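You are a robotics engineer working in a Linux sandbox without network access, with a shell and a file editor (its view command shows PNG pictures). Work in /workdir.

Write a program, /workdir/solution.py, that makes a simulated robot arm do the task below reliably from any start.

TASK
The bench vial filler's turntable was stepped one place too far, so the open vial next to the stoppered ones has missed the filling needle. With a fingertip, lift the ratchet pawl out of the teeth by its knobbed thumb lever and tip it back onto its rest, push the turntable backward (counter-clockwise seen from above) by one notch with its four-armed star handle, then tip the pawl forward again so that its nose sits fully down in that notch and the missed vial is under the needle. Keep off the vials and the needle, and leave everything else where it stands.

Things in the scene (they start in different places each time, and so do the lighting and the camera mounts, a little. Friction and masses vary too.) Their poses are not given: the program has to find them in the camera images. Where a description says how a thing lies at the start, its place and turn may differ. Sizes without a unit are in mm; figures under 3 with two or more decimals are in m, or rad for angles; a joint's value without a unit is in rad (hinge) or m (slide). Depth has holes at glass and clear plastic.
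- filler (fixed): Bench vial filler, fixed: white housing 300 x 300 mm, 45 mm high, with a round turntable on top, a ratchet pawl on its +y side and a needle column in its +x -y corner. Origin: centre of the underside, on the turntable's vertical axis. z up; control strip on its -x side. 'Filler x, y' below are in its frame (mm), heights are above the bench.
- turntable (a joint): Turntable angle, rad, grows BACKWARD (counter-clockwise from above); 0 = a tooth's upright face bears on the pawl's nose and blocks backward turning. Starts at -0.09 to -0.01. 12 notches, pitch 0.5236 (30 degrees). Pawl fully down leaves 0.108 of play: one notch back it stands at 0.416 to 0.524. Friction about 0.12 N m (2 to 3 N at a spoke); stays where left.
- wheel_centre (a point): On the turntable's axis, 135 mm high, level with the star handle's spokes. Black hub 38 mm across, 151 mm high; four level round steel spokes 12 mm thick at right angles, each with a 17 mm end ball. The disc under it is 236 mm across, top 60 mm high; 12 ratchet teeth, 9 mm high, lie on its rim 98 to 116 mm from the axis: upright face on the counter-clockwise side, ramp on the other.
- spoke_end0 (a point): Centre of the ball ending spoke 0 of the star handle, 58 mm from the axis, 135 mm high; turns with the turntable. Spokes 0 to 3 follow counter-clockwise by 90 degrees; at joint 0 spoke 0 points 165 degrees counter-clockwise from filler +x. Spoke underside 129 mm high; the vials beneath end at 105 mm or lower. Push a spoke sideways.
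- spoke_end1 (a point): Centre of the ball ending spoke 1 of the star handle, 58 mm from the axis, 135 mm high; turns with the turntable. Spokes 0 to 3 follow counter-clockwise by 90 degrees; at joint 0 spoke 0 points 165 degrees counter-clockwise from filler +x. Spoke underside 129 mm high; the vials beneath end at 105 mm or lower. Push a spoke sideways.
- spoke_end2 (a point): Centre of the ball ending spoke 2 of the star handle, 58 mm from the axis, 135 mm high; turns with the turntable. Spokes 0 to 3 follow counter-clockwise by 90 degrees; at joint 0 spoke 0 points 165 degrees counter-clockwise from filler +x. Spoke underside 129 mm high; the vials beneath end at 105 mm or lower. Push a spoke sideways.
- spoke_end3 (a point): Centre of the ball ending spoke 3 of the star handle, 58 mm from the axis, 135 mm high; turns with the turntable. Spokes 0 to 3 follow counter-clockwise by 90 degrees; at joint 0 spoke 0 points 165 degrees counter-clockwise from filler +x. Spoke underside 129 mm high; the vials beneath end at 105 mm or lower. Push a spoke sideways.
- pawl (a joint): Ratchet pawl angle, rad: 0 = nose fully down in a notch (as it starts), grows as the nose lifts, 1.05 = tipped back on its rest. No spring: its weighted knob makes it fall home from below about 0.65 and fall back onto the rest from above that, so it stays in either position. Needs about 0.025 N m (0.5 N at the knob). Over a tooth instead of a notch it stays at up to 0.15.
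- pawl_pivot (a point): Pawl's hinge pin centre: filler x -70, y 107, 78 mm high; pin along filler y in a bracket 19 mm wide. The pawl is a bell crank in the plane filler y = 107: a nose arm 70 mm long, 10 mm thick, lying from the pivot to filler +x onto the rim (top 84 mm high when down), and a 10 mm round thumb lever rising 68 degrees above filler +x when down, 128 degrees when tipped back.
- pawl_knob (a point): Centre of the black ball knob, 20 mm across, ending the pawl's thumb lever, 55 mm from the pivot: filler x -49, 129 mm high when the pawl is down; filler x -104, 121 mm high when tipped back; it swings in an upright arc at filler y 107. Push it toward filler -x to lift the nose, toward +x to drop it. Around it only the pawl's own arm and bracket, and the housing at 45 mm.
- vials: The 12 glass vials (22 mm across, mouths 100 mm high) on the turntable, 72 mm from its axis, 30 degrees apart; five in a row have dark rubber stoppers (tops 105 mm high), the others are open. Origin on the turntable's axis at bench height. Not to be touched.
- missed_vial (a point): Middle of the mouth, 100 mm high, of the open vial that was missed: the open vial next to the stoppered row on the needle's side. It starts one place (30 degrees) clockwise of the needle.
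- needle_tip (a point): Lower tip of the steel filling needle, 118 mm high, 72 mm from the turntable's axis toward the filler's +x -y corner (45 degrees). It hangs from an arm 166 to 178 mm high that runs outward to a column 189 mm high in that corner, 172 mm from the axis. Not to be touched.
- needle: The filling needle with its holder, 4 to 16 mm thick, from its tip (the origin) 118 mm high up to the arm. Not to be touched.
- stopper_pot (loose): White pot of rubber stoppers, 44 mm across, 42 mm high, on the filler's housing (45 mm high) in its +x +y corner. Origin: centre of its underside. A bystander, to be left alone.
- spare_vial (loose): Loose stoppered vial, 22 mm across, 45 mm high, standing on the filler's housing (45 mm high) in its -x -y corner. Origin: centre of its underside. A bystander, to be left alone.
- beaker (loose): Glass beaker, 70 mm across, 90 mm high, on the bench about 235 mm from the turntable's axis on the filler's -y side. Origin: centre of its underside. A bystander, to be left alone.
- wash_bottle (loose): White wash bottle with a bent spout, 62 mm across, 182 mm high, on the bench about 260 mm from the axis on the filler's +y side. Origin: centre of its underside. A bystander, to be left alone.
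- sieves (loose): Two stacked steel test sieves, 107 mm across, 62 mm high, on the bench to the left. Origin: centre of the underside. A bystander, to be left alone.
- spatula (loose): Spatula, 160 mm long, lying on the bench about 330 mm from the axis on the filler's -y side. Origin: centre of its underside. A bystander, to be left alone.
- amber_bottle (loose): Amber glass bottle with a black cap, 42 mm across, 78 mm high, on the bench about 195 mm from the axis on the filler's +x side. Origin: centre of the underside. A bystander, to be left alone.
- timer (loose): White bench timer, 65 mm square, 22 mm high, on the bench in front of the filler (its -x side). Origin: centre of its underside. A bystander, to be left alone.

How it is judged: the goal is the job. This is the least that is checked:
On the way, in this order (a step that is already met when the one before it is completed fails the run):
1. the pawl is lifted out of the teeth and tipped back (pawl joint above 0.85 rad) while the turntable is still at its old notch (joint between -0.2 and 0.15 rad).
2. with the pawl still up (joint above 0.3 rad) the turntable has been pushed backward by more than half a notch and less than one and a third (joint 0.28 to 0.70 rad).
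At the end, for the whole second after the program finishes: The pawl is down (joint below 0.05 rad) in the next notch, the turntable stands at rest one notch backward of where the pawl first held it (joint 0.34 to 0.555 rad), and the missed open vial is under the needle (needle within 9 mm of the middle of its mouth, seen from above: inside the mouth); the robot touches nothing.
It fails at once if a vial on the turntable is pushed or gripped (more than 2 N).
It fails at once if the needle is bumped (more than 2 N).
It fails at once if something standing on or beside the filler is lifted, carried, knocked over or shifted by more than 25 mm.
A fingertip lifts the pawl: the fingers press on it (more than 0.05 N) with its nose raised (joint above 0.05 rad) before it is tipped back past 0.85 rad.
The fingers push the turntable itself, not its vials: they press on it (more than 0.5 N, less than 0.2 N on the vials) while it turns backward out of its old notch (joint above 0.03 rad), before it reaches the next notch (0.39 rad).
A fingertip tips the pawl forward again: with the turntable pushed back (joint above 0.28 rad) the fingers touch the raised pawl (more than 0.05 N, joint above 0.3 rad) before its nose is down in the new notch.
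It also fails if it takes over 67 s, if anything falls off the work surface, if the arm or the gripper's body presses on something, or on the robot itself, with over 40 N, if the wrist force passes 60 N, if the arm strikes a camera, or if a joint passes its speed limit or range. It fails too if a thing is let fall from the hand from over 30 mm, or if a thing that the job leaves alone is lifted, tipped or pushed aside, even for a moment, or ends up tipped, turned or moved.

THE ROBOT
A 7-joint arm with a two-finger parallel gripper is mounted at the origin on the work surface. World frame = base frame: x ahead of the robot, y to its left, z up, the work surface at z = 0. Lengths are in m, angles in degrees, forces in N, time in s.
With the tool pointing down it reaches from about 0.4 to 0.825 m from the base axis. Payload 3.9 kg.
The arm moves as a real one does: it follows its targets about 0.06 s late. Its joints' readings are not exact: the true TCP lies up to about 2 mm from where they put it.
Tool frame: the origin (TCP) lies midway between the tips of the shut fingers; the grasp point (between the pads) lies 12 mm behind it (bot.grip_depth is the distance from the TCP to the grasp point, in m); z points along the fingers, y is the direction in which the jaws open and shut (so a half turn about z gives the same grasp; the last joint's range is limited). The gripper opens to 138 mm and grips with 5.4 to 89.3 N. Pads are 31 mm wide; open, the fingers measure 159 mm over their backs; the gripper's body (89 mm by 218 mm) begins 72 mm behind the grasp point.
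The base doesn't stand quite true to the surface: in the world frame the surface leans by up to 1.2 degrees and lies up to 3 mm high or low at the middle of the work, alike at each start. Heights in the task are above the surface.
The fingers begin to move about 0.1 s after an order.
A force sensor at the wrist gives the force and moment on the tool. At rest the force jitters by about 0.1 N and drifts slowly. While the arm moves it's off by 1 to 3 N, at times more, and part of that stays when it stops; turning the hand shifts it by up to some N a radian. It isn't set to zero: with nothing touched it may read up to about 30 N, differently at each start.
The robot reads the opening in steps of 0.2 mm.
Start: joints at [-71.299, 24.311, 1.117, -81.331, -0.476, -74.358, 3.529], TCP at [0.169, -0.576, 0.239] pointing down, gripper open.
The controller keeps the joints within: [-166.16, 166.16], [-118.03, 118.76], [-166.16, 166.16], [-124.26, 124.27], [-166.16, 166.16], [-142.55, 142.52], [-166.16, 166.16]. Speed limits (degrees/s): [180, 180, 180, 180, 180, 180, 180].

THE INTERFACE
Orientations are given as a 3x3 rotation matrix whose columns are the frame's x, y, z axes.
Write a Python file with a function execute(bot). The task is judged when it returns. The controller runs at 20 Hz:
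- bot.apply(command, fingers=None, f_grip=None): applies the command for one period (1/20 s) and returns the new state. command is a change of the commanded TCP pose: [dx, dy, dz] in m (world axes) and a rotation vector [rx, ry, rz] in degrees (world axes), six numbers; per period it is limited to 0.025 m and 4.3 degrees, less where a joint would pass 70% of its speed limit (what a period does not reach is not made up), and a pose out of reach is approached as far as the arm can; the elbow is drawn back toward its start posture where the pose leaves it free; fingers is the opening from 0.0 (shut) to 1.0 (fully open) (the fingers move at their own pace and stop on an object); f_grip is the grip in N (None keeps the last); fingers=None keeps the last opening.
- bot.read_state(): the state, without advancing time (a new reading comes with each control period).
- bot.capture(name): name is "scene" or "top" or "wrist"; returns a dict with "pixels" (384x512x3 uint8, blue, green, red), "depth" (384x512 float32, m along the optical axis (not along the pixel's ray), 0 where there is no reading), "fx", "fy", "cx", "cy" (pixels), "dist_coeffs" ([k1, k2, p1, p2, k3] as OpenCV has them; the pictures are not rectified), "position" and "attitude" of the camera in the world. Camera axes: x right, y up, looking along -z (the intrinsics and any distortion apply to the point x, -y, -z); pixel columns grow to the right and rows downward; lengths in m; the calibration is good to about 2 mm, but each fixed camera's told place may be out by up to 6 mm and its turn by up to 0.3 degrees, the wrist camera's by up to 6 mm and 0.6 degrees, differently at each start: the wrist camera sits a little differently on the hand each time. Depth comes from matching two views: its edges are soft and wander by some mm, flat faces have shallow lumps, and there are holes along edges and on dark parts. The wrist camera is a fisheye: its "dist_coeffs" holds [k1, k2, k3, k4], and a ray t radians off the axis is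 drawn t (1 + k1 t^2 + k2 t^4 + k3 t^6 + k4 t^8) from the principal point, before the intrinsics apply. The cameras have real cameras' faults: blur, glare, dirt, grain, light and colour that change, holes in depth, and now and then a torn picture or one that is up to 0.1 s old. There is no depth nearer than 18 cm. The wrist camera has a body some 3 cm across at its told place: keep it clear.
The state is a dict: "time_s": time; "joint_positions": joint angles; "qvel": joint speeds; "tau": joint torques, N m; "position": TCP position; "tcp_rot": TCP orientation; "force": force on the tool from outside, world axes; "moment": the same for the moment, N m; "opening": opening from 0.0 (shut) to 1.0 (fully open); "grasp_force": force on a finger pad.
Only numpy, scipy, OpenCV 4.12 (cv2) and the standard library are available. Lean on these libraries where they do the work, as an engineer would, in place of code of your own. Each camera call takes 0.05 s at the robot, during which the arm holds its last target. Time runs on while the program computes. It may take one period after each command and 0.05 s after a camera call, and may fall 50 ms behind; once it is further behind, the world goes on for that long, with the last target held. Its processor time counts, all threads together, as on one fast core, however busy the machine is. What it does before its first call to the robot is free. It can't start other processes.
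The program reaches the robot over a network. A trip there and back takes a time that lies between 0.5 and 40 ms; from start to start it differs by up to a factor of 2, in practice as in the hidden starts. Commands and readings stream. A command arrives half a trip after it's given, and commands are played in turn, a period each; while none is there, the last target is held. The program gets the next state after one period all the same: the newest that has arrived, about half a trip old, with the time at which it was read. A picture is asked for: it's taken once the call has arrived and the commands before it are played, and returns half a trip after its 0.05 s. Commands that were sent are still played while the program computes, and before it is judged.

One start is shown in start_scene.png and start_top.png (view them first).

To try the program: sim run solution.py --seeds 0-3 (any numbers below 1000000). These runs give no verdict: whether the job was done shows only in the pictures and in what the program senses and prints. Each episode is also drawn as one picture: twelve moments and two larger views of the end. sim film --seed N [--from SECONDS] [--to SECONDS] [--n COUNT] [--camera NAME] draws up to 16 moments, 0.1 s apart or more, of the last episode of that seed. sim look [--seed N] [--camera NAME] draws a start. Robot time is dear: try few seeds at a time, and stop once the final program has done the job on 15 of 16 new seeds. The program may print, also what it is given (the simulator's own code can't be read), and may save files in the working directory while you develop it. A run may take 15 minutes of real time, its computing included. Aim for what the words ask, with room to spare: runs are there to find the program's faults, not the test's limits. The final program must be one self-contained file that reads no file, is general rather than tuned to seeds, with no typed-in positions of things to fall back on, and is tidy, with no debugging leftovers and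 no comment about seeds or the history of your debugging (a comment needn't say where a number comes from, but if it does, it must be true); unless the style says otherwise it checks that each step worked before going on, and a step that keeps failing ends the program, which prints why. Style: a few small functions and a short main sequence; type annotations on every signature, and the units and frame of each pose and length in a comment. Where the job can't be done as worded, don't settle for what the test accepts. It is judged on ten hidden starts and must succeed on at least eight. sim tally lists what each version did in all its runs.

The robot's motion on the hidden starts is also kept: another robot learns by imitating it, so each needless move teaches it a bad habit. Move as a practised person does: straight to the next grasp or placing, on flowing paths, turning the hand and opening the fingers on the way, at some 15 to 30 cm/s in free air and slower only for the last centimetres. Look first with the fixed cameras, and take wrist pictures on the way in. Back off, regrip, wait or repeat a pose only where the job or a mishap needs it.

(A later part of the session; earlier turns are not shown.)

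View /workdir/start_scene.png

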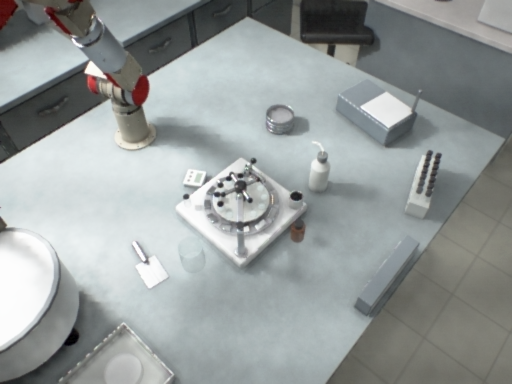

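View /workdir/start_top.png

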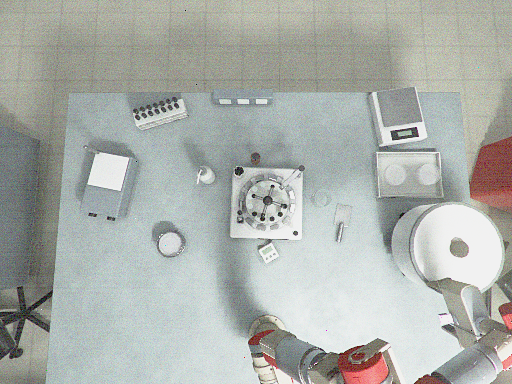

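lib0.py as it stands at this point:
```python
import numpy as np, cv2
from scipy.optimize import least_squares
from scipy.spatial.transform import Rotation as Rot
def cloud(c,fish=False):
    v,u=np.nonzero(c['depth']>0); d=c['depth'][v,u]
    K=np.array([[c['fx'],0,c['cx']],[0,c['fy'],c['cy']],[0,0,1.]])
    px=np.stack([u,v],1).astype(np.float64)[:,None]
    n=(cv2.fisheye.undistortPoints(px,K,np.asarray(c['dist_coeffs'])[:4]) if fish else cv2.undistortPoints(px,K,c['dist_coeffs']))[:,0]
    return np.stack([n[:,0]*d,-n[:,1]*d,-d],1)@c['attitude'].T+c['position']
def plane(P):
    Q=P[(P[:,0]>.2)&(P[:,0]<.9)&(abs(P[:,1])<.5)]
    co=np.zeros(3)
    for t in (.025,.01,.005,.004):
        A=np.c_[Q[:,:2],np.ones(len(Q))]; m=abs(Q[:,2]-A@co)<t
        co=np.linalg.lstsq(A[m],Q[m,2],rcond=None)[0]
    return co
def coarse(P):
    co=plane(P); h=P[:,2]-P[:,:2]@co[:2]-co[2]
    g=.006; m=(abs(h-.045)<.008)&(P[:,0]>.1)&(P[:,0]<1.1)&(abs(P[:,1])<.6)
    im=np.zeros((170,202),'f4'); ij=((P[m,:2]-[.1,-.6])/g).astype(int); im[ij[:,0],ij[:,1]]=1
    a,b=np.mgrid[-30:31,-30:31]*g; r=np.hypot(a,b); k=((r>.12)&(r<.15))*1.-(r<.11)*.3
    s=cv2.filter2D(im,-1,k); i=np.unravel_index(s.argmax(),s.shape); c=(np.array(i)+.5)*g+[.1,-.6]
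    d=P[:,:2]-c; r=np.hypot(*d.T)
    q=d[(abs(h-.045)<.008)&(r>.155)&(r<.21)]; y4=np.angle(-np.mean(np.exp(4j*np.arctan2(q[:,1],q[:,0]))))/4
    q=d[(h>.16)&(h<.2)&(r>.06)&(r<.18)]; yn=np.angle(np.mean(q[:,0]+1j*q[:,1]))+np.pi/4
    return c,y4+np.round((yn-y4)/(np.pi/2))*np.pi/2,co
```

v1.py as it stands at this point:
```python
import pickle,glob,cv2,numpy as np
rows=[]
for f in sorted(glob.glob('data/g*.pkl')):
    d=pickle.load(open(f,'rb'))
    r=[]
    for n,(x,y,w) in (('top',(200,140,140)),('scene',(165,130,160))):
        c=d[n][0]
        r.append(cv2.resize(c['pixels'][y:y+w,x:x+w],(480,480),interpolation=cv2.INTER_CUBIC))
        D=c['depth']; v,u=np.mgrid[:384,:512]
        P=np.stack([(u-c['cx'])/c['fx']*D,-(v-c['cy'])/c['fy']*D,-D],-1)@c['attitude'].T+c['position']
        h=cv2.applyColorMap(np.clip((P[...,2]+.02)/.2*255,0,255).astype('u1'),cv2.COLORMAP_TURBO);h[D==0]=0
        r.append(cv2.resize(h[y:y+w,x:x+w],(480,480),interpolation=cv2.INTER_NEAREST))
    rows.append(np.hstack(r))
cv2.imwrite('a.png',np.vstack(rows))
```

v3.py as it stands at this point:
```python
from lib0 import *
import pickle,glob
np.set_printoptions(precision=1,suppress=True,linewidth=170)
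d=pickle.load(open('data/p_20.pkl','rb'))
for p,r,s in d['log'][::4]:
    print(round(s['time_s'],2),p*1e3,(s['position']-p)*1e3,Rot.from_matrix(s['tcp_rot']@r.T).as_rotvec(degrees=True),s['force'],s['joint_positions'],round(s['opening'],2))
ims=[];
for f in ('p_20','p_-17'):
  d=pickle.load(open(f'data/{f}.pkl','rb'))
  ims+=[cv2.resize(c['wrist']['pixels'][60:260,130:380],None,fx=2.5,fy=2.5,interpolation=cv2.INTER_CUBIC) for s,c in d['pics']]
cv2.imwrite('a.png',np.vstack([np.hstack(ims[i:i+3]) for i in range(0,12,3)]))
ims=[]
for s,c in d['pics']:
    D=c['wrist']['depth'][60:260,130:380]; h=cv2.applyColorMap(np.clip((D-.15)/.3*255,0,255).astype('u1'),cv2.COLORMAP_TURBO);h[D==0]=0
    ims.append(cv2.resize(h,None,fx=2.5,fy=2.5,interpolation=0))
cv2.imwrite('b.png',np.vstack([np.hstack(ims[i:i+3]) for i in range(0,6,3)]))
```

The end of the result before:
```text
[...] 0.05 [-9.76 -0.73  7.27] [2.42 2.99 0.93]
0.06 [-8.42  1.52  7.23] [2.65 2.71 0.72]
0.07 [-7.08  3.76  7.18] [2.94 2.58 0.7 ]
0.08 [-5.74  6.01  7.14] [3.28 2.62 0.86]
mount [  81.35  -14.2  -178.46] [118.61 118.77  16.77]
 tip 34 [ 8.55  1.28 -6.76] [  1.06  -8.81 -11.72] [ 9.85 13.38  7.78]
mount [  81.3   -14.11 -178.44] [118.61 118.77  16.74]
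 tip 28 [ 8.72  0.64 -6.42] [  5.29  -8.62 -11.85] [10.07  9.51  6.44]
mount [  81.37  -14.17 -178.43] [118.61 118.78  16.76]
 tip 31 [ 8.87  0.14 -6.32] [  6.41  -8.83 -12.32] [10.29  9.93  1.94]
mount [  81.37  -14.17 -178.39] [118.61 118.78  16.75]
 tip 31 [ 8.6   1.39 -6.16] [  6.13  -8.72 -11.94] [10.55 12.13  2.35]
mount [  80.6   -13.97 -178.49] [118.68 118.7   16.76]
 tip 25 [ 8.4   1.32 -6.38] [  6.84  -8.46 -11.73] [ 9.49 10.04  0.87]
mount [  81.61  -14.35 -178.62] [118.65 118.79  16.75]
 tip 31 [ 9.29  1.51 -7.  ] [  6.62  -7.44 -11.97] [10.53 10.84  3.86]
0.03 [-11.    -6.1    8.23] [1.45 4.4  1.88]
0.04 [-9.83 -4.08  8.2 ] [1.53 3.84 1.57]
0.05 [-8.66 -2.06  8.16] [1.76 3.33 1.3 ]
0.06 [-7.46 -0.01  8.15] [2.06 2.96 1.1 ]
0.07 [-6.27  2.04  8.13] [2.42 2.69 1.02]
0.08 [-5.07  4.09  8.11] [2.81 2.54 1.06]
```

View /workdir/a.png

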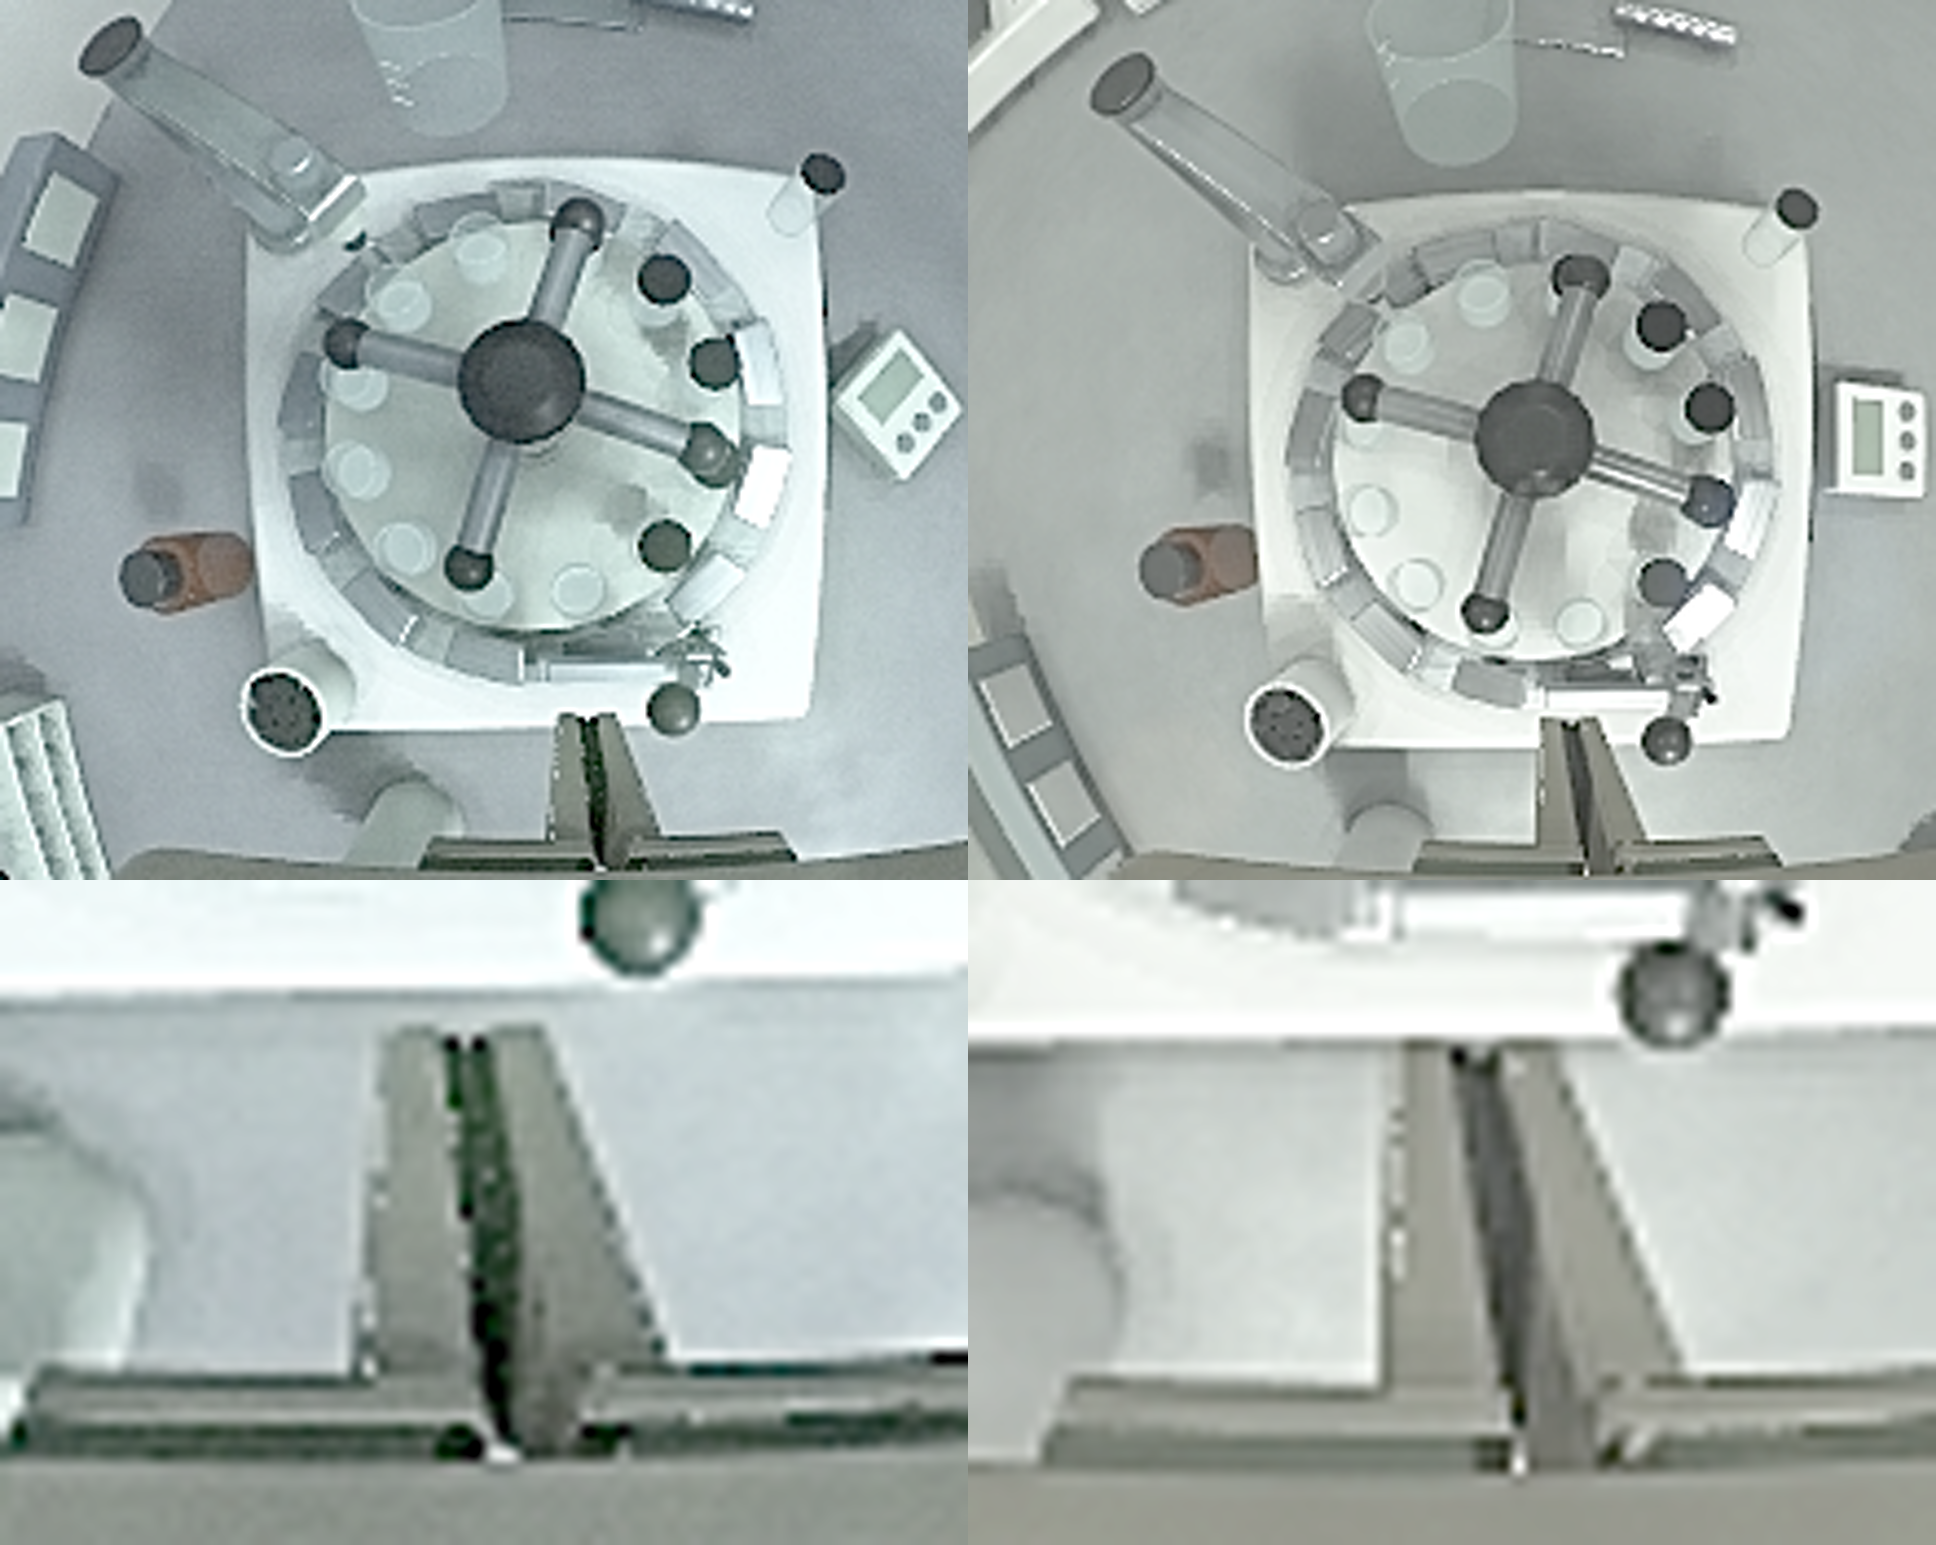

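```bash
cd /workdir; cat > solution.py <<'E'
"""Step a vial filler's turntable back by one notch, using the shut fingers as one fingertip.

Lengths are in m and angles in rad. Frames: "world" is the robot's base frame, "filler" has its
origin under the turntable's axis on the bench, "tool" has its origin at the TCP.
"""
from dataclasses import dataclass, replace
from typing import Any, Callable

import cv2
import numpy as np
from scipy.interpolate import BSpline
from scipy.ndimage import map_coordinates
from scipy.optimize import least_squares
from scipy.spatial.transform import Rotation

Array = np.ndarray
Picture = dict[str, Any]
Outline = Callable[[Array], tuple[Array, Array]]

# The filler (filler frame; m, rad).
HOUSING_HALF, HOUSING_TOP = 0.150, 0.045
STAR_RADIUS, STAR_HEIGHT, BALL_RADIUS, HUB_RADIUS = 0.058, 0.135, 0.0085, 0.019
SPOKES = np.radians([165, 255, 345, 75])          # at turntable angle 0; the last one is pushed
STOPPERS = np.radians([135, 165, 195, 225, 255])  # at turntable angle 0
VIAL_CIRCLE, STOPPER_HEIGHT, STOPPER_RADIUS = 0.072, 0.104, 0.010
PIVOT = np.array([-0.070, 0.107, 0.078])
LEVER, LEVER_RISE, KNOB_RADIUS = 0.055, np.radians(68), 0.010
NOTCH, NOTCH_MARGIN = 0.47, 0.035  # middle of the next notch's play, and the error accepted
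PAWL_UP, PAWL_DOWN = 0.9, 0.05     # pawl angles that count as on its rest and as home

# The robot (m, s, N).
PERIOD = 0.05
START_TARGET = np.array([0.169, -0.576, 0.239])  # world; the controller's TCP target at the start
FINGER_HALF = 0.011  # from the TCP to the back of a shut finger
FINGER_EDGE = 0.010  # tool x of the fingertips' edge that the wrist camera sees
HAND = Rotation.from_matrix([[0, -1, 0], [-1, 0, 0], [0, 0, -1]])  # filler frame; camera inward
TRAVEL_SPEED, HOP_SPEED, PUSH_SPEED, ACCELERATION = 0.28, 0.18, 0.05, 0.6
FORCE_LIMIT = 15.0
REACH_PAST = 0.011   # the fingertip stays this far below the centre of the ball that it pushes
GAP = 0.010          # between finger and ball before a push
HOP_HEIGHT = 0.175   # filler z of the TCP, clear of the star handle and the pawl
TRIES = 3


class Failure(Exception):
    """A step cannot be done; the message says why."""


@dataclass(frozen=True)
class Filler:
    origin: Array       # world, m
    turn: Rotation      # filler axes in the world
    wheel: float = 0.0  # turntable angle, rad
    pawl: float = 0.0   # pawl angle, rad

    def world(self, points: Array) -> Array:
        """Filler points (m) in the world (m)."""
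        return self.origin + self.turn.apply(points)

    def local(self, points: Array) -> Array:
        """World points (m) in the filler frame (m)."""
        return self.turn.inv().apply(points - self.origin)


def on_wheel(angles: Array, radius: float, height: float) -> Array:
    """Filler points (m) on a level circle (m) round the turntable's axis, at angles (rad)."""
    return np.stack([radius * np.cos(angles), radius * np.sin(angles), height + 0 * angles], -1)


def knob_centre(pawl: float) -> Array:
    """Filler position (m) of the knob at a pawl angle (rad)."""
    return PIVOT + LEVER * np.array([np.cos(LEVER_RISE + pawl), 0, np.sin(LEVER_RISE + pawl)])


def ball_centre(wheel: float) -> Array:
    """Filler position (m) of the pushed spoke's end ball at a turntable angle (rad)."""
    return on_wheel(SPOKES[-1] + wheel, STAR_RADIUS, STAR_HEIGHT)


# ---------------------------------------------------------------- fixed cameras

def camera_matrix(picture: Picture) -> Array:
    return np.array([[picture["fx"], 0, picture["cx"]], [0, picture["fy"], picture["cy"]], [0, 0, 1]])


def bench_cloud(picture: Picture) -> Array:
    """World points (m) that a fixed camera sees over the bench in front of the robot."""
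    rows, cols = np.nonzero(picture["depth"])
    pixels = np.stack([cols, rows], -1)[::2, None].astype(float)
    rays = cv2.undistortPoints(pixels, camera_matrix(picture), picture["dist_coeffs"])[:, 0]
    points = np.c_[rays[:, 0], -rays[:, 1], -np.ones(len(rays))] * picture["depth"][rows, cols][::2, None]
    points = points @ picture["attitude"].T + picture["position"]
    return points[np.all((points > [0.2, -0.5, -0.05]) & (points < [1.0, 0.5, 0.25]), axis=1)]


def fit_bench(points: Array) -> Array:
    """The bench's plane z = a x + b y + c (world, m) as (a, b, c)."""
    design, plane = np.c_[points[:, :2], np.ones(len(points))], np.zeros(3)
    for band in (0.025, 0.010, 0.005):
        near = abs(points[:, 2] - design @ plane) < band
        plane = np.linalg.lstsq(design[near], points[near, 2], rcond=None)[0]
    return plane


def find_filler(pictures: list[Picture]) -> Filler:
    """The filler's rough pose, from the housing's top and the needle arm in fixed depth pictures."""
    clouds = [bench_cloud(picture) for picture in pictures]
    planes = [fit_bench(cloud) for cloud in clouds]
    xy = np.vstack(clouds)[:, :2]
    height = np.concatenate([c[:, 2] - c[:, :2] @ p[:2] - p[2] for c, p in zip(clouds, planes)])
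    top = xy[abs(height - HOUSING_TOP) < 0.008]

    cell, corner = 0.005, xy.min(axis=0)  # a map of the points as high as the housing's top
    grid = np.zeros((np.ptp(xy, axis=0) / cell).astype(int) + 1, np.float32)
    grid[tuple(((top - corner) / cell).astype(int).T)] = 1
    radius = np.hypot(*np.mgrid[-32:33, -32:33]) * cell
    ring = (radius > 0.12) & (radius < HOUSING_HALF)  # the top shows all round the turntable
    match = cv2.filter2D(grid, -1, (ring - 0.3 * (radius < 0.11)) / ring.sum())
    centre = corner + cell * (np.array(np.unravel_index(match.argmax(), match.shape)) + 0.5)

    spot = (xy - centre) @ [1, 1j]
    corners = spot[(abs(height - HOUSING_TOP) < 0.008) & (abs(spot) > 0.16) & (abs(spot) < 0.21)]
    arm = spot[(height > 0.16) & (height < 0.20) & (abs(spot) > 0.06) & (abs(spot) < 0.18)]
    if match.max() < 0.35 or len(arm) < 10:
        raise Failure("the fixed cameras do not show the filler")
    yaw = np.angle(-np.mean(corners ** 4)) / 4
    yaw += np.pi / 2 * np.round((np.angle(arm.mean()) + np.pi / 4 - yaw) / (np.pi / 2))
    a, b, c = np.mean(planes, axis=0)
    return Filler(np.r_[centre, centre @ [a, b] + c],
                  Rotation.from_rotvec([b, -a, 0]) * Rotation.from_rotvec([0, 0, yaw]))


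# ---------------------------------------------------------------- wrist camera

RIM = np.linspace(0, 2 * np.pi, 16, endpoint=False)
PARTS = np.repeat(["housing", "hub", "balls", "stoppers", "knob"], len(RIM) * np.array([4, 1, 4, 5, 1]))


def filler_edges(wheel: float, pawl: float, eye: Array) -> tuple[Array, Array]:
    """Points on the PARTS' outlines as seen from eye, and their dark-to-light directions (filler, m)."""
    inward = on_wheel(np.repeat(np.arange(4) * np.pi / 2, len(RIM)), 1, 0)
    along = inward[:, [1, 0, 2]] * np.tile(np.linspace(-0.11, 0.11, len(RIM)), 4)[:, None]
    housing = along - HOUSING_HALF * inward + [0, 0, HOUSING_TOP]
    centres = np.vstack([[0, 0, STAR_HEIGHT], on_wheel(SPOKES + wheel, STAR_RADIUS, STAR_HEIGHT),
                         on_wheel(STOPPERS + wheel, VIAL_CIRCLE, STOPPER_HEIGHT), knob_centre(pawl)])
    radii = np.repeat([HUB_RADIUS, BALL_RADIUS, STOPPER_RADIUS, KNOB_RADIUS], [1, 4, 5, 1])
    facing = (eye - centres) / np.linalg.norm(eye - centres, axis=1, keepdims=True)
    facing[5:10] = [0, 0, 1]  # the stoppers are level discs, the rest are balls
    level = on_wheel(RIM, 1, 0)
    outward = level - (facing @ level.T)[..., None] * facing[:, None]
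    outward /= np.linalg.norm(outward, axis=2, keepdims=True)
    rims = centres[:, None] + radii[:, None, None] * outward
    return np.vstack([housing, *rims]), np.vstack([inward, *outward])


def finger_edges() -> tuple[Array, Array]:
    """Points on the shut fingertips' outline, and their dark-to-light directions (tool, m)."""
    backs = [([FINGER_EDGE + 0.15 * up, side * (FINGER_HALF + 0.03 * up), -up], [0, side, 0])
             for side in (-1, 1) for up in np.linspace(0.004, 0.03, 10)]
    pads = [([FINGER_EDGE + 0.15 * up, side * 0.0025, -up], [0, side, 0])
            for side in (-1, 1) for up in np.linspace(0.004, 0.03, 10)]
    ends = [([FINGER_EDGE, y, 0], [0, 0, 1]) for y in np.linspace(-0.008, 0.008, 10)]
    points, directions = zip(*backs, *pads, *ends)
    return np.array(points), np.array(directions, float)


def project(picture: Picture, points: Array, directions: Array) -> tuple[Array, Array]:
    """World edge points (m) and directions as pixels and unit directions in a wrist picture."""
    seen = (np.vstack([points, points + 0.001 * directions]) - picture["position"]) @ picture["attitude"]
    rays = seen[:, :2] / seen[:, 2:] * [-1, 1]
    pixels = cv2.fisheye.distortPoints(rays[:, None], camera_matrix(picture), picture["dist_coeffs"][:4])
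    here, beyond = pixels.reshape(2, -1, 2)
    return here, (beyond - here) / np.linalg.norm(beyond - here, axis=1, keepdims=True)


def brightness(picture: Picture) -> Array:
    """Smoothed log brightness, in which an edge is equally strong in any light."""
    grey = cv2.cvtColor(picture["pixels"], cv2.COLOR_BGR2GRAY).astype(np.float32)
    return np.log(cv2.GaussianBlur(grey, (0, 0), 0.8) + 25)


def contrast(image: Array, pixels: Array, normals: Array) -> Array:
    """How much lighter (-1 to 1) the image gets across each of the pixels, along its normal."""
    light, dark = (map_coordinates(image, np.moveaxis(pixels + side * normals, -1, 0)[::-1],
                                   order=1, mode="nearest") for side in (1, -1))
    return np.tanh(2 * (light - dark))


def best_shift(image: Array, pixels: Array, normals: Array, reach: int) -> Array:
    """The shift of an outline, up to reach (pixels), that lays it best on the image's edges."""
    shifts = np.mgrid[-reach:reach + 1, -reach:reach + 1].reshape(2, -1).T
    return shifts[contrast(image, pixels + shifts[:, None], normals).mean(axis=1).argmax()]


def fit_outline(image: Array, outline: Outline, guess: Array, spread: Array, shift: Array) -> Array:
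    """Parameters, about spread from the guess, that lay the outline on the edges found near it."""
    values = guess
    for reach in (2.5, 2.0, 1.5):
        pixels, normals = outline(values)
        steps = np.arange(-reach, reach + 0.01, 0.25)
        strength = contrast(image, pixels + shift + steps[:, None, None] * normals, normals)
        edges = pixels + shift + steps[strength.argmax(axis=0), None] * normals
        weight = 2 * np.clip(strength.max(axis=0) - 0.1, 0, 0.5)

        def misfit(trial: Array) -> Array:
            off_edge = np.sum((outline(trial)[0] - edges) * normals, axis=1)
            return np.r_[weight * off_edge, 0.5 * (trial - guess) / spread]

        values = least_squares(misfit, values, x_scale=spread, loss="soft_l1", f_scale=0.5, max_nfev=3).x
        shift = np.zeros(2)
    return values


def measure_filler(picture: Picture, guess: Filler) -> Filler | None:
    """The filler's pose and both its joints from a wrist picture; None if they do not show clearly."""
    image, eye = brightness(picture), guess.local(picture["position"])

    def moved(values: Array) -> Filler:  # world shift (m), turn (rad), turntable and pawl (rad)
        return Filler(guess.origin + values[:3], guess.turn * Rotation.from_rotvec(values[3:6]), *values[6:])

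    def outline(values: Array) -> tuple[Array, Array]:
        filler = moved(values)
        points, directions = filler_edges(filler.wheel, filler.pawl, eye)
        return project(picture, filler.world(points), filler.turn.apply(directions))

    fixed, star, knob = np.isin(PARTS, ["housing", "hub"]), np.isin(PARTS, ["balls", "stoppers"]), PARTS == "knob"
    pixels, normals = outline(np.zeros(8))
    hub = PARTS == "hub"
    shift = best_shift(image, np.vstack([pixels[fixed], pixels[hub]]), np.vstack([normals[fixed], normals[hub]]), 12)
    joints = np.linspace([-0.2, 0], [0.8, 1.05], 31)  # turntable and pawl are scanned side by side
    pixels, normals = np.stack([outline(np.r_[np.zeros(6), pair]) for pair in joints], axis=1)
    scores = contrast(image, pixels + shift, normals)
    wheel, pawl = joints[scores[:, star].mean(axis=1).argmax(), 0], joints[scores[:, knob].mean(axis=1).argmax(), 1]
    spread = np.r_[0.01, 0.01, 0.005, 0.004, 0.004, 0.01, 0.1, 0.1]
    values = fit_outline(image, outline, np.r_[np.zeros(6), wheel, pawl], spread, shift)
    scores = contrast(image, *outline(values))
    print({p: round(float(scores[PARTS == p].mean()), 2) for p in dict.fromkeys(PARTS.tolist())}, shift)
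    return moved(values)


def camera_error(picture: Picture, mount: tuple[Array, Array]) -> Array:
    """How far (tool frame, m) the wrist camera sees the shut fingertips from where they are.

    mount is the camera's told position (m) and attitude in the tool frame.
    """
    image, (points, directions) = brightness(picture), finger_edges()
    on_hand = {**picture, "position": mount[0], "attitude": mount[1]}

    def outline(values: Array) -> tuple[Array, Array]:
        return project(on_hand, points + np.r_[values, 0], directions)

    shift = best_shift(image, *outline(np.zeros(2)), 6)
    v = fit_outline(image, outline, np.zeros(2), np.full(2, 0.01), shift)
    print('finger', v * 1e3, contrast(image, *outline(v)).reshape(5, 10).mean(1))
    return np.r_[v, 0]
E
cat > v5.py <<'E'
from solution import *
import pickle,time,glob
np.set_printoptions(precision=2,suppress=True,linewidth=170)
for f in sorted(glob.glob('data/g*.pkl')):
    d=pickle.load(open(f,'rb')); t=time.process_time(); F=find_filler([d['top'][0],d['scene'][0]]); print(F.origin*1e3,F.turn.as_rotvec(degrees=True),time.process_time()-t)
def draw(w,F,mount=None,e=None,k=4):
    im=cv2.resize(w['pixels'],None,fx=k,fy=k,interpolation=cv2.INTER_CUBIC)
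    p,dn=filler_edges(F.wheel,F.pawl,F.local(w['position'])); px=project(w,F.world(p),F.turn.apply(dn))[0]
    if mount: p,dn=finger_edges(); px=np.vstack([px,project({**w,'position':mount[0],'attitude':mount[1]},p+e,dn)[0]])
    for u in px: cv2.circle(im,tuple(np.round((u+.5)*k-.5).astype(int)),2,(0,0,255),-1)
    return im[60*k:240*k,160*k:330*k]
ims=[]
for f in ('p_20','p_-17'):
  d=pickle.load(open(f'data/{f}.pkl','rb')); G=find_filler([d['top'],d['scene']]); print('G',G.origin*1e3,G.turn.as_rotvec(degrees=True))
  for s,c in d['pics'][1:5]:
    w=c['wrist']; mount=((w['position']-s['position'])@s['tcp_rot'],s['tcp_rot'].T@w['attitude'])
    t=time.process_time(); F=measure_filler(w,G); t1=time.process_time(); e=camera_error(w,mount)
    print('   ',F.world(np.array([0,0,.135]))*1e3,(F.world(np.array([0,0,.135]))-G.world(np.array([0,0,.135])))*1e3,F.turn.as_rotvec(degrees=True),round(F.wheel,3),round(F.pawl,3),round(t1-t,3),round(time.process_time()-t1,3))
    ims.append(draw(w,F,mount,e))
cv2.imwrite('a.png',np.vstack([np.hstack(ims[:3]),np.hstack(ims[5:])]))
E
OMP_NUM_THREADS=1 OPENBLAS_NUM_THREADS=1 python3 v5.py
```

View /workdir/a.png

```text
[597.5    7.51   2.81] [  0.61   0.27 -18.34] 0.079537478
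[642.52  87.52  -1.76] [ 0.78  0.11 20.89] 0.05431414999999995
[587.51 -22.49   0.08] [  0.53   0.54 -26.63] 0.04851648200000003
G [642.51  92.53  -1.85] [ 0.77  0.11 21.09]
{'housing': 0.7, 'hub': 0.89, 'balls': 0.54, 'stoppers': 0.81, 'knob': 0.65} [-2 -2]
finger [-0.58 -4.17] [0.32 0.62 0.69 0.63 0.75]
    [649.89  84.9  128.33] [ 6.81 -5.9  -4.81] [ 1.52  0.34 20.87] -0.028 0.032 0.042 0.007
{'housing': 0.64, 'hub': 0.89, 'balls': 0.52, 'stoppers': 0.76, 'knob': 0.5} [-2 -4]
finger [-0.61 -4.12] [0.47 0.57 0.74 0.7  0.67]
    [649.32  84.21 128.75] [ 6.23 -6.59 -4.39] [ 1.5   0.18 20.78] -0.026 0.006 0.078 0.013
{'housing': 0.54, 'hub': 0.82, 'balls': 0.41, 'stoppers': 0.65, 'knob': 0.55} [-3 -6]
finger [-0.87 -4.2 ] [0.59 0.66 0.64 0.65 0.89]
    [649.73  83.79 129.79] [ 6.65 -7.01 -3.35] [ 1.61  0.34 20.65] -0.026 0.042 0.08 0.007
{'housing': 0.58, 'hub': 0.65, 'balls': 0.56, 'stoppers': 0.82, 'knob': 0.72} [-1 -3]
finger [-0.37 -4.11] [0.82 0.64 0.67 0.66 0.81]
    [647.89  84.71 129.08] [ 4.8  -6.09 -4.06] [ 1.38  0.01 20.89] -0.027 0.02 0.077 0.013
G [597.52  12.51   2.8 ] [  0.62   0.26 -18.16]
{'housing': 0.65, 'hub': 0.84, 'balls': 0.48, 'stoppers': 0.79, 'knob': 0.79} [-1  1]
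finger [-1.91  0.74] [0.54 0.55 0.74 0.71 0.72]
    [596.58  10.79 126.66] [ -1.31  -0.18 -11.14] [  1.31   0.27 -17.9 ] -0.0 0.037 0.04 0.007
{'housing': 0.56, 'hub': 0.82, 'balls': 0.47, 'stoppers': 0.78, 'knob': 0.76} [ 1 -1]
finger [-1.87  0.79] [0.36 0.54 0.69 0.69 0.92]
    [596.27  10.35 127.64] [ -1.61  -0.62 -10.16] [  1.47   0.18 -18.26] 0.007 0.038 0.039 0.007
{'housing': -0.05, 'hub': 0.79, 'balls': 0.1, 'stoppers': 0.28, 'knob': 0.02} [-2  3]
finger [-2.1   0.75] [0.7  0.72 0.68 0.6  0.86]
    [597.89  10.97 137.79] [0. 0. 0.] [  0.62   0.26 -18.16] 0.067 0.63 0.027 0.007
{'housing': 0.54, 'hub': 0.56, 'balls': 0.51, 'stoppers': 0.72, 'knob': 0.74} [-1  2]
finger [-2.58  1.19] [0.8  0.52 0.72 0.78 0.79]
    [595.56  11.93 127.03] [ -2.33   0.96 -10.76] [  1.28   0.07 -18.01] 0.002 0.016 0.039 0.007
```

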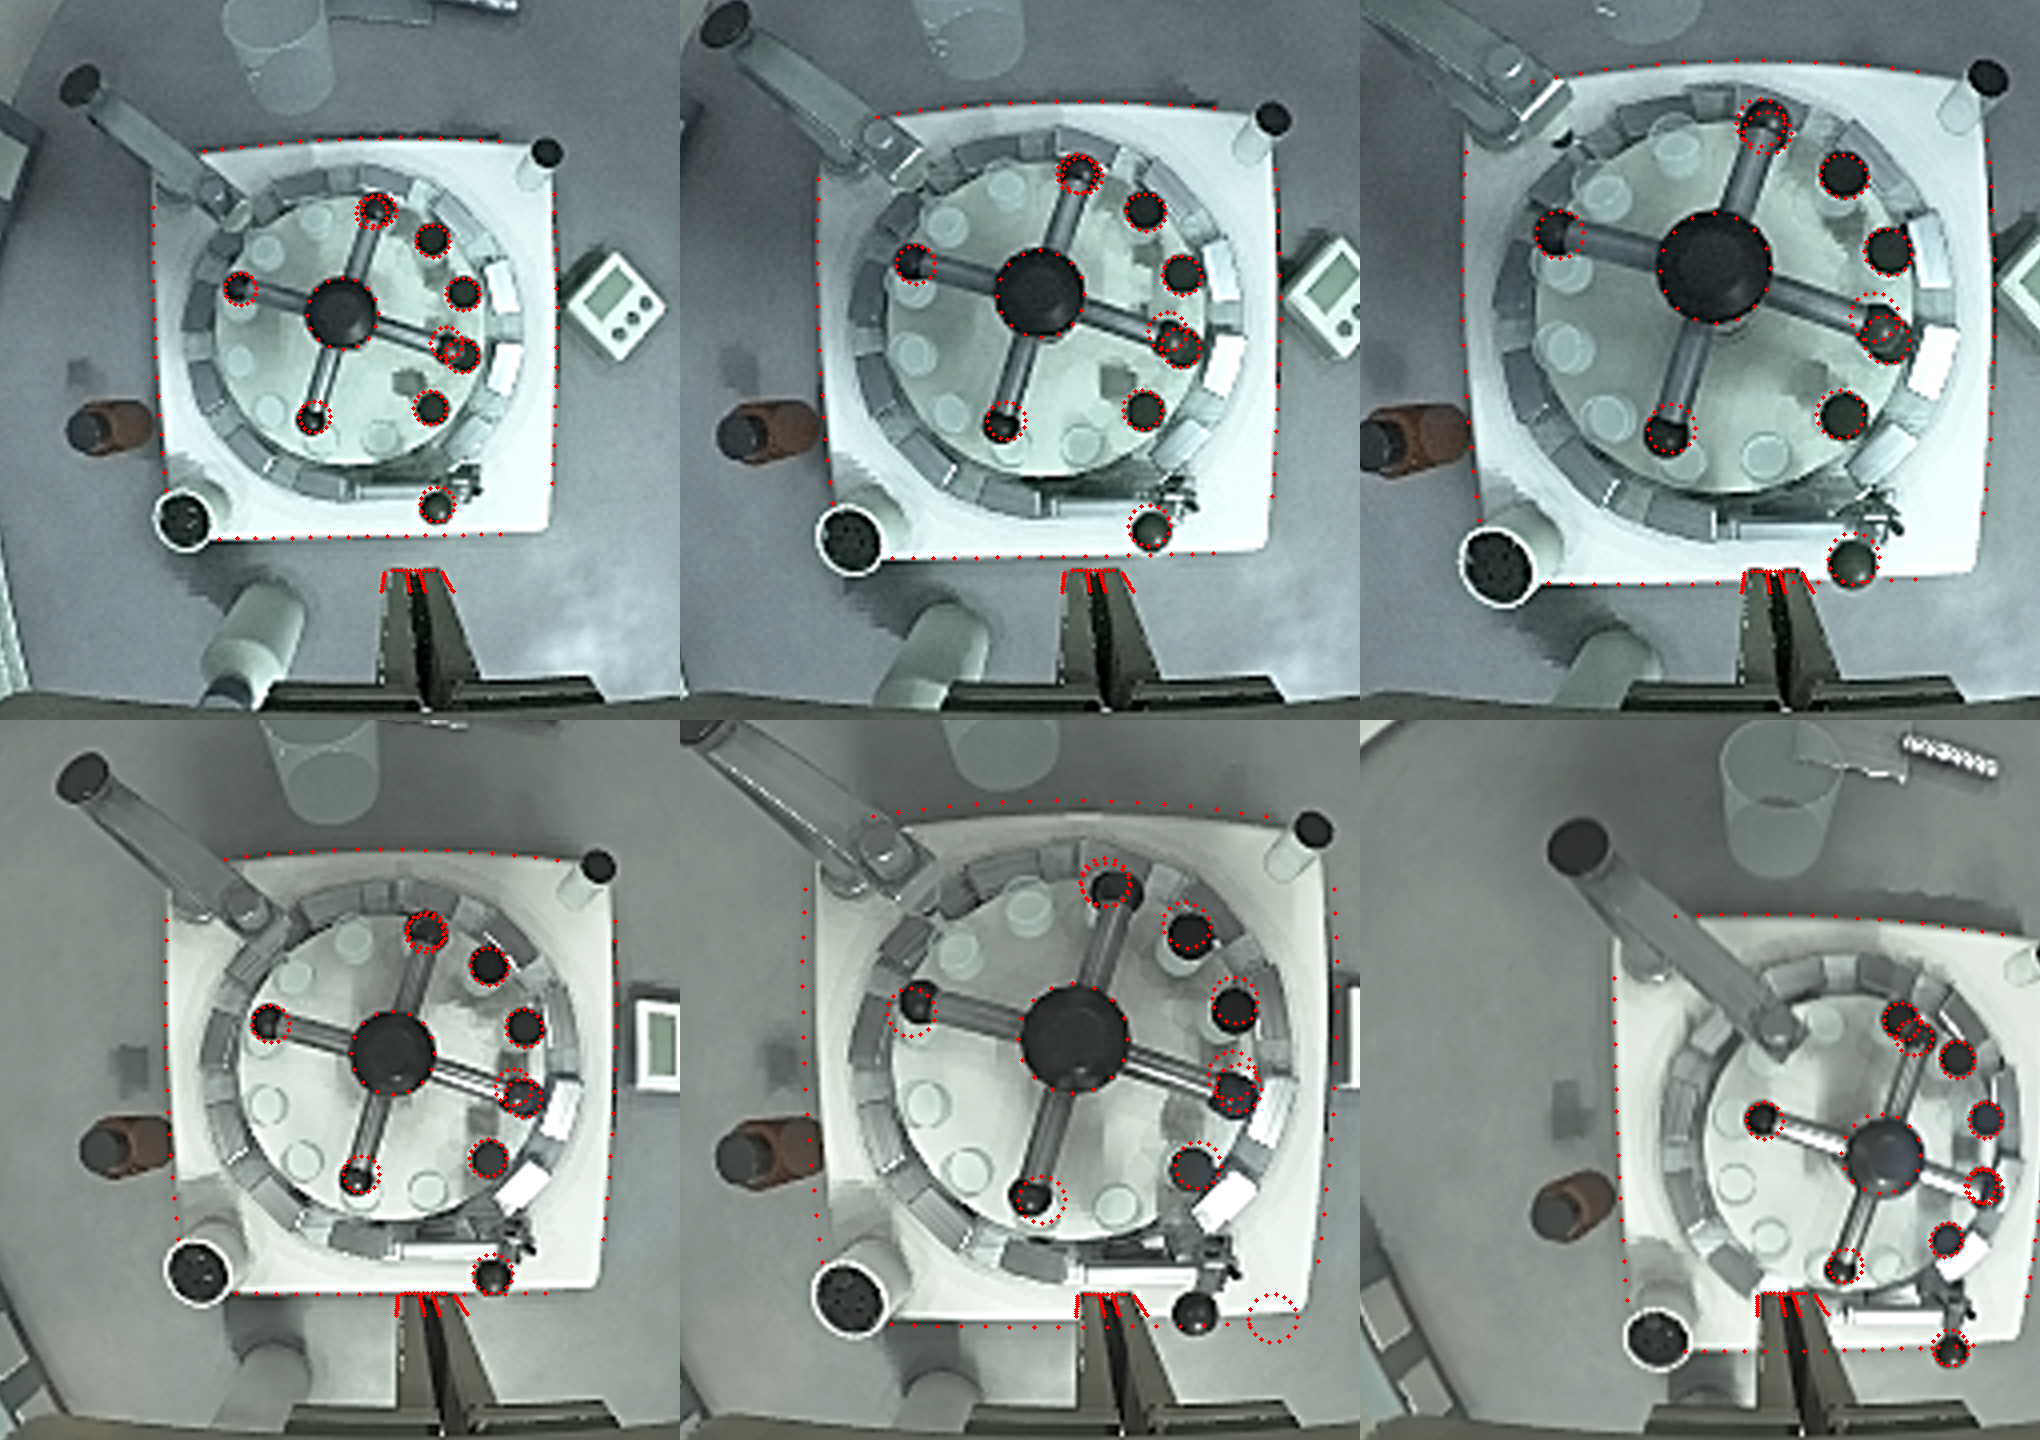

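```bash
cd /workdir; cat > v6.py <<'E'
import solution as S
from solution import *
from lib0 import cloud
import pickle
np.set_printoptions(precision=2,suppress=True,linewidth=170)
for f in ('p_20','p_-17'):
  d=pickle.load(open(f'data/{f}.pkl','rb')); G=find_filler([d['top'],d['scene']])
  for s,c in d['pics'][0:6]:
    w=c['wrist']; P=G.local(cloud(w,True)); r=np.hypot(*P[:,:2].T); b=abs(P[:,:2]).max(1)
    out=[]
    for m,h in (((r>.128)&(b<.138),.045),((b>.18)&(b<.3),0),((r>.025)&(r<.05),.08),(r<.008,.151)):
        m=m&(abs(P[:,2]-h)<.015)
        if m.sum()<5: continue
        A=np.c_[P[m,:2],np.ones(m.sum())]; co=least_squares(lambda x:(A@x-P[m,2]+h)*1e3,np.zeros(3),loss='cauchy').x
        out.append(np.r_[np.degrees(co[:2]),co[2]*1e3] if h<.05 else np.round(np.median(P[m,2]-h)*1e3,1))
    print(f,*out)
  s,c=d['pics'][2]; w=c['wrist']; P=G.local(cloud(w,True))
  for ax in (0,1):
   for sg in (1,-1):
    m=(abs(P[:,1-ax])<.06); x=sg*P[m,ax]; z=P[m,2]
    print(ax,sg,[int(round(1e3*np.median(z[(x>a)&(x<a+.003)]))) if ((x>a)&(x<a+.003)).any() else None for a in np.arange(.129,.165,.003)])
E
python3 v6.py
```

```text
p_20 [ 0.31 -0.02  1.33] [0.2  0.03 0.99] 0.5 1.3
p_20 [0.23 0.02 0.63] [0.2  0.04 0.5 ] -0.2 0.6
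p_20 [0.21 0.03 0.85] [0.19 0.04 0.62] -0.0 0.8
p_20 [0.21 0.03 0.91] [0.19 0.05 0.76] 0.0
p_20 [0.19 0.03 0.62] [0.2  0.03 0.46] -0.1 0.7
p_20 [-0.1   0.04  0.34] [-0.15  0.08  0.03] -0.4 0.2
0 1 [46, 47, 46, 47, 47, 45, 44, 43, None, None, None, None, None]
0 -1 [46, 45, 45, 44, 43, 40, 35, 32, 27, 22, 13, 4, 2]
1 1 [46, 46, 44, 43, 38, 30, None, 15, 8, 2, 1, 1, 1]
1 -1 [47, 46, 46, 46, 46, 46, 45, 43, 39, 35, None, 27, None]
p_-17 [-0.18 -0.04 -2.97] [-0.2  -0.03 -2.64] -3.9 -3.2
p_-17 [-0.18  0.07 -3.32] [-0.24 -0.02 -3.19] -4.5 -3.7
p_-17 [-0.23 -0.02 -3.64] [-0.23 -0.02 -3.41] -4.6 -4.1
p_-17 [-0.19 -0.02 -3.78] [-0.23 -0.02 -3.62] -5.0
p_-17 [-0.21  0.05 -3.28] [-0.22 -0.03 -3.12] -4.4 -3.4
p_-17 [-0.08 -0.5  -2.5 ] [-0.   -0.28 -2.4 ] -3.8 -3.4
0 1 [41, 41, 41, 40, 39, 35, 30, None, None, None, None, 6, 63]
0 -1 [42, 42, 42, 42, 41, 40, 37, 34, 28, 25, 16, 7, 5]
1 1 [42, 41, 41, 42, 41, 39, 35, 25, None, None, None, 1, -4]
1 -1 [41, 41, 41, 41, 39, 36, 32, 25, None, None, 11, 8, 1]
```

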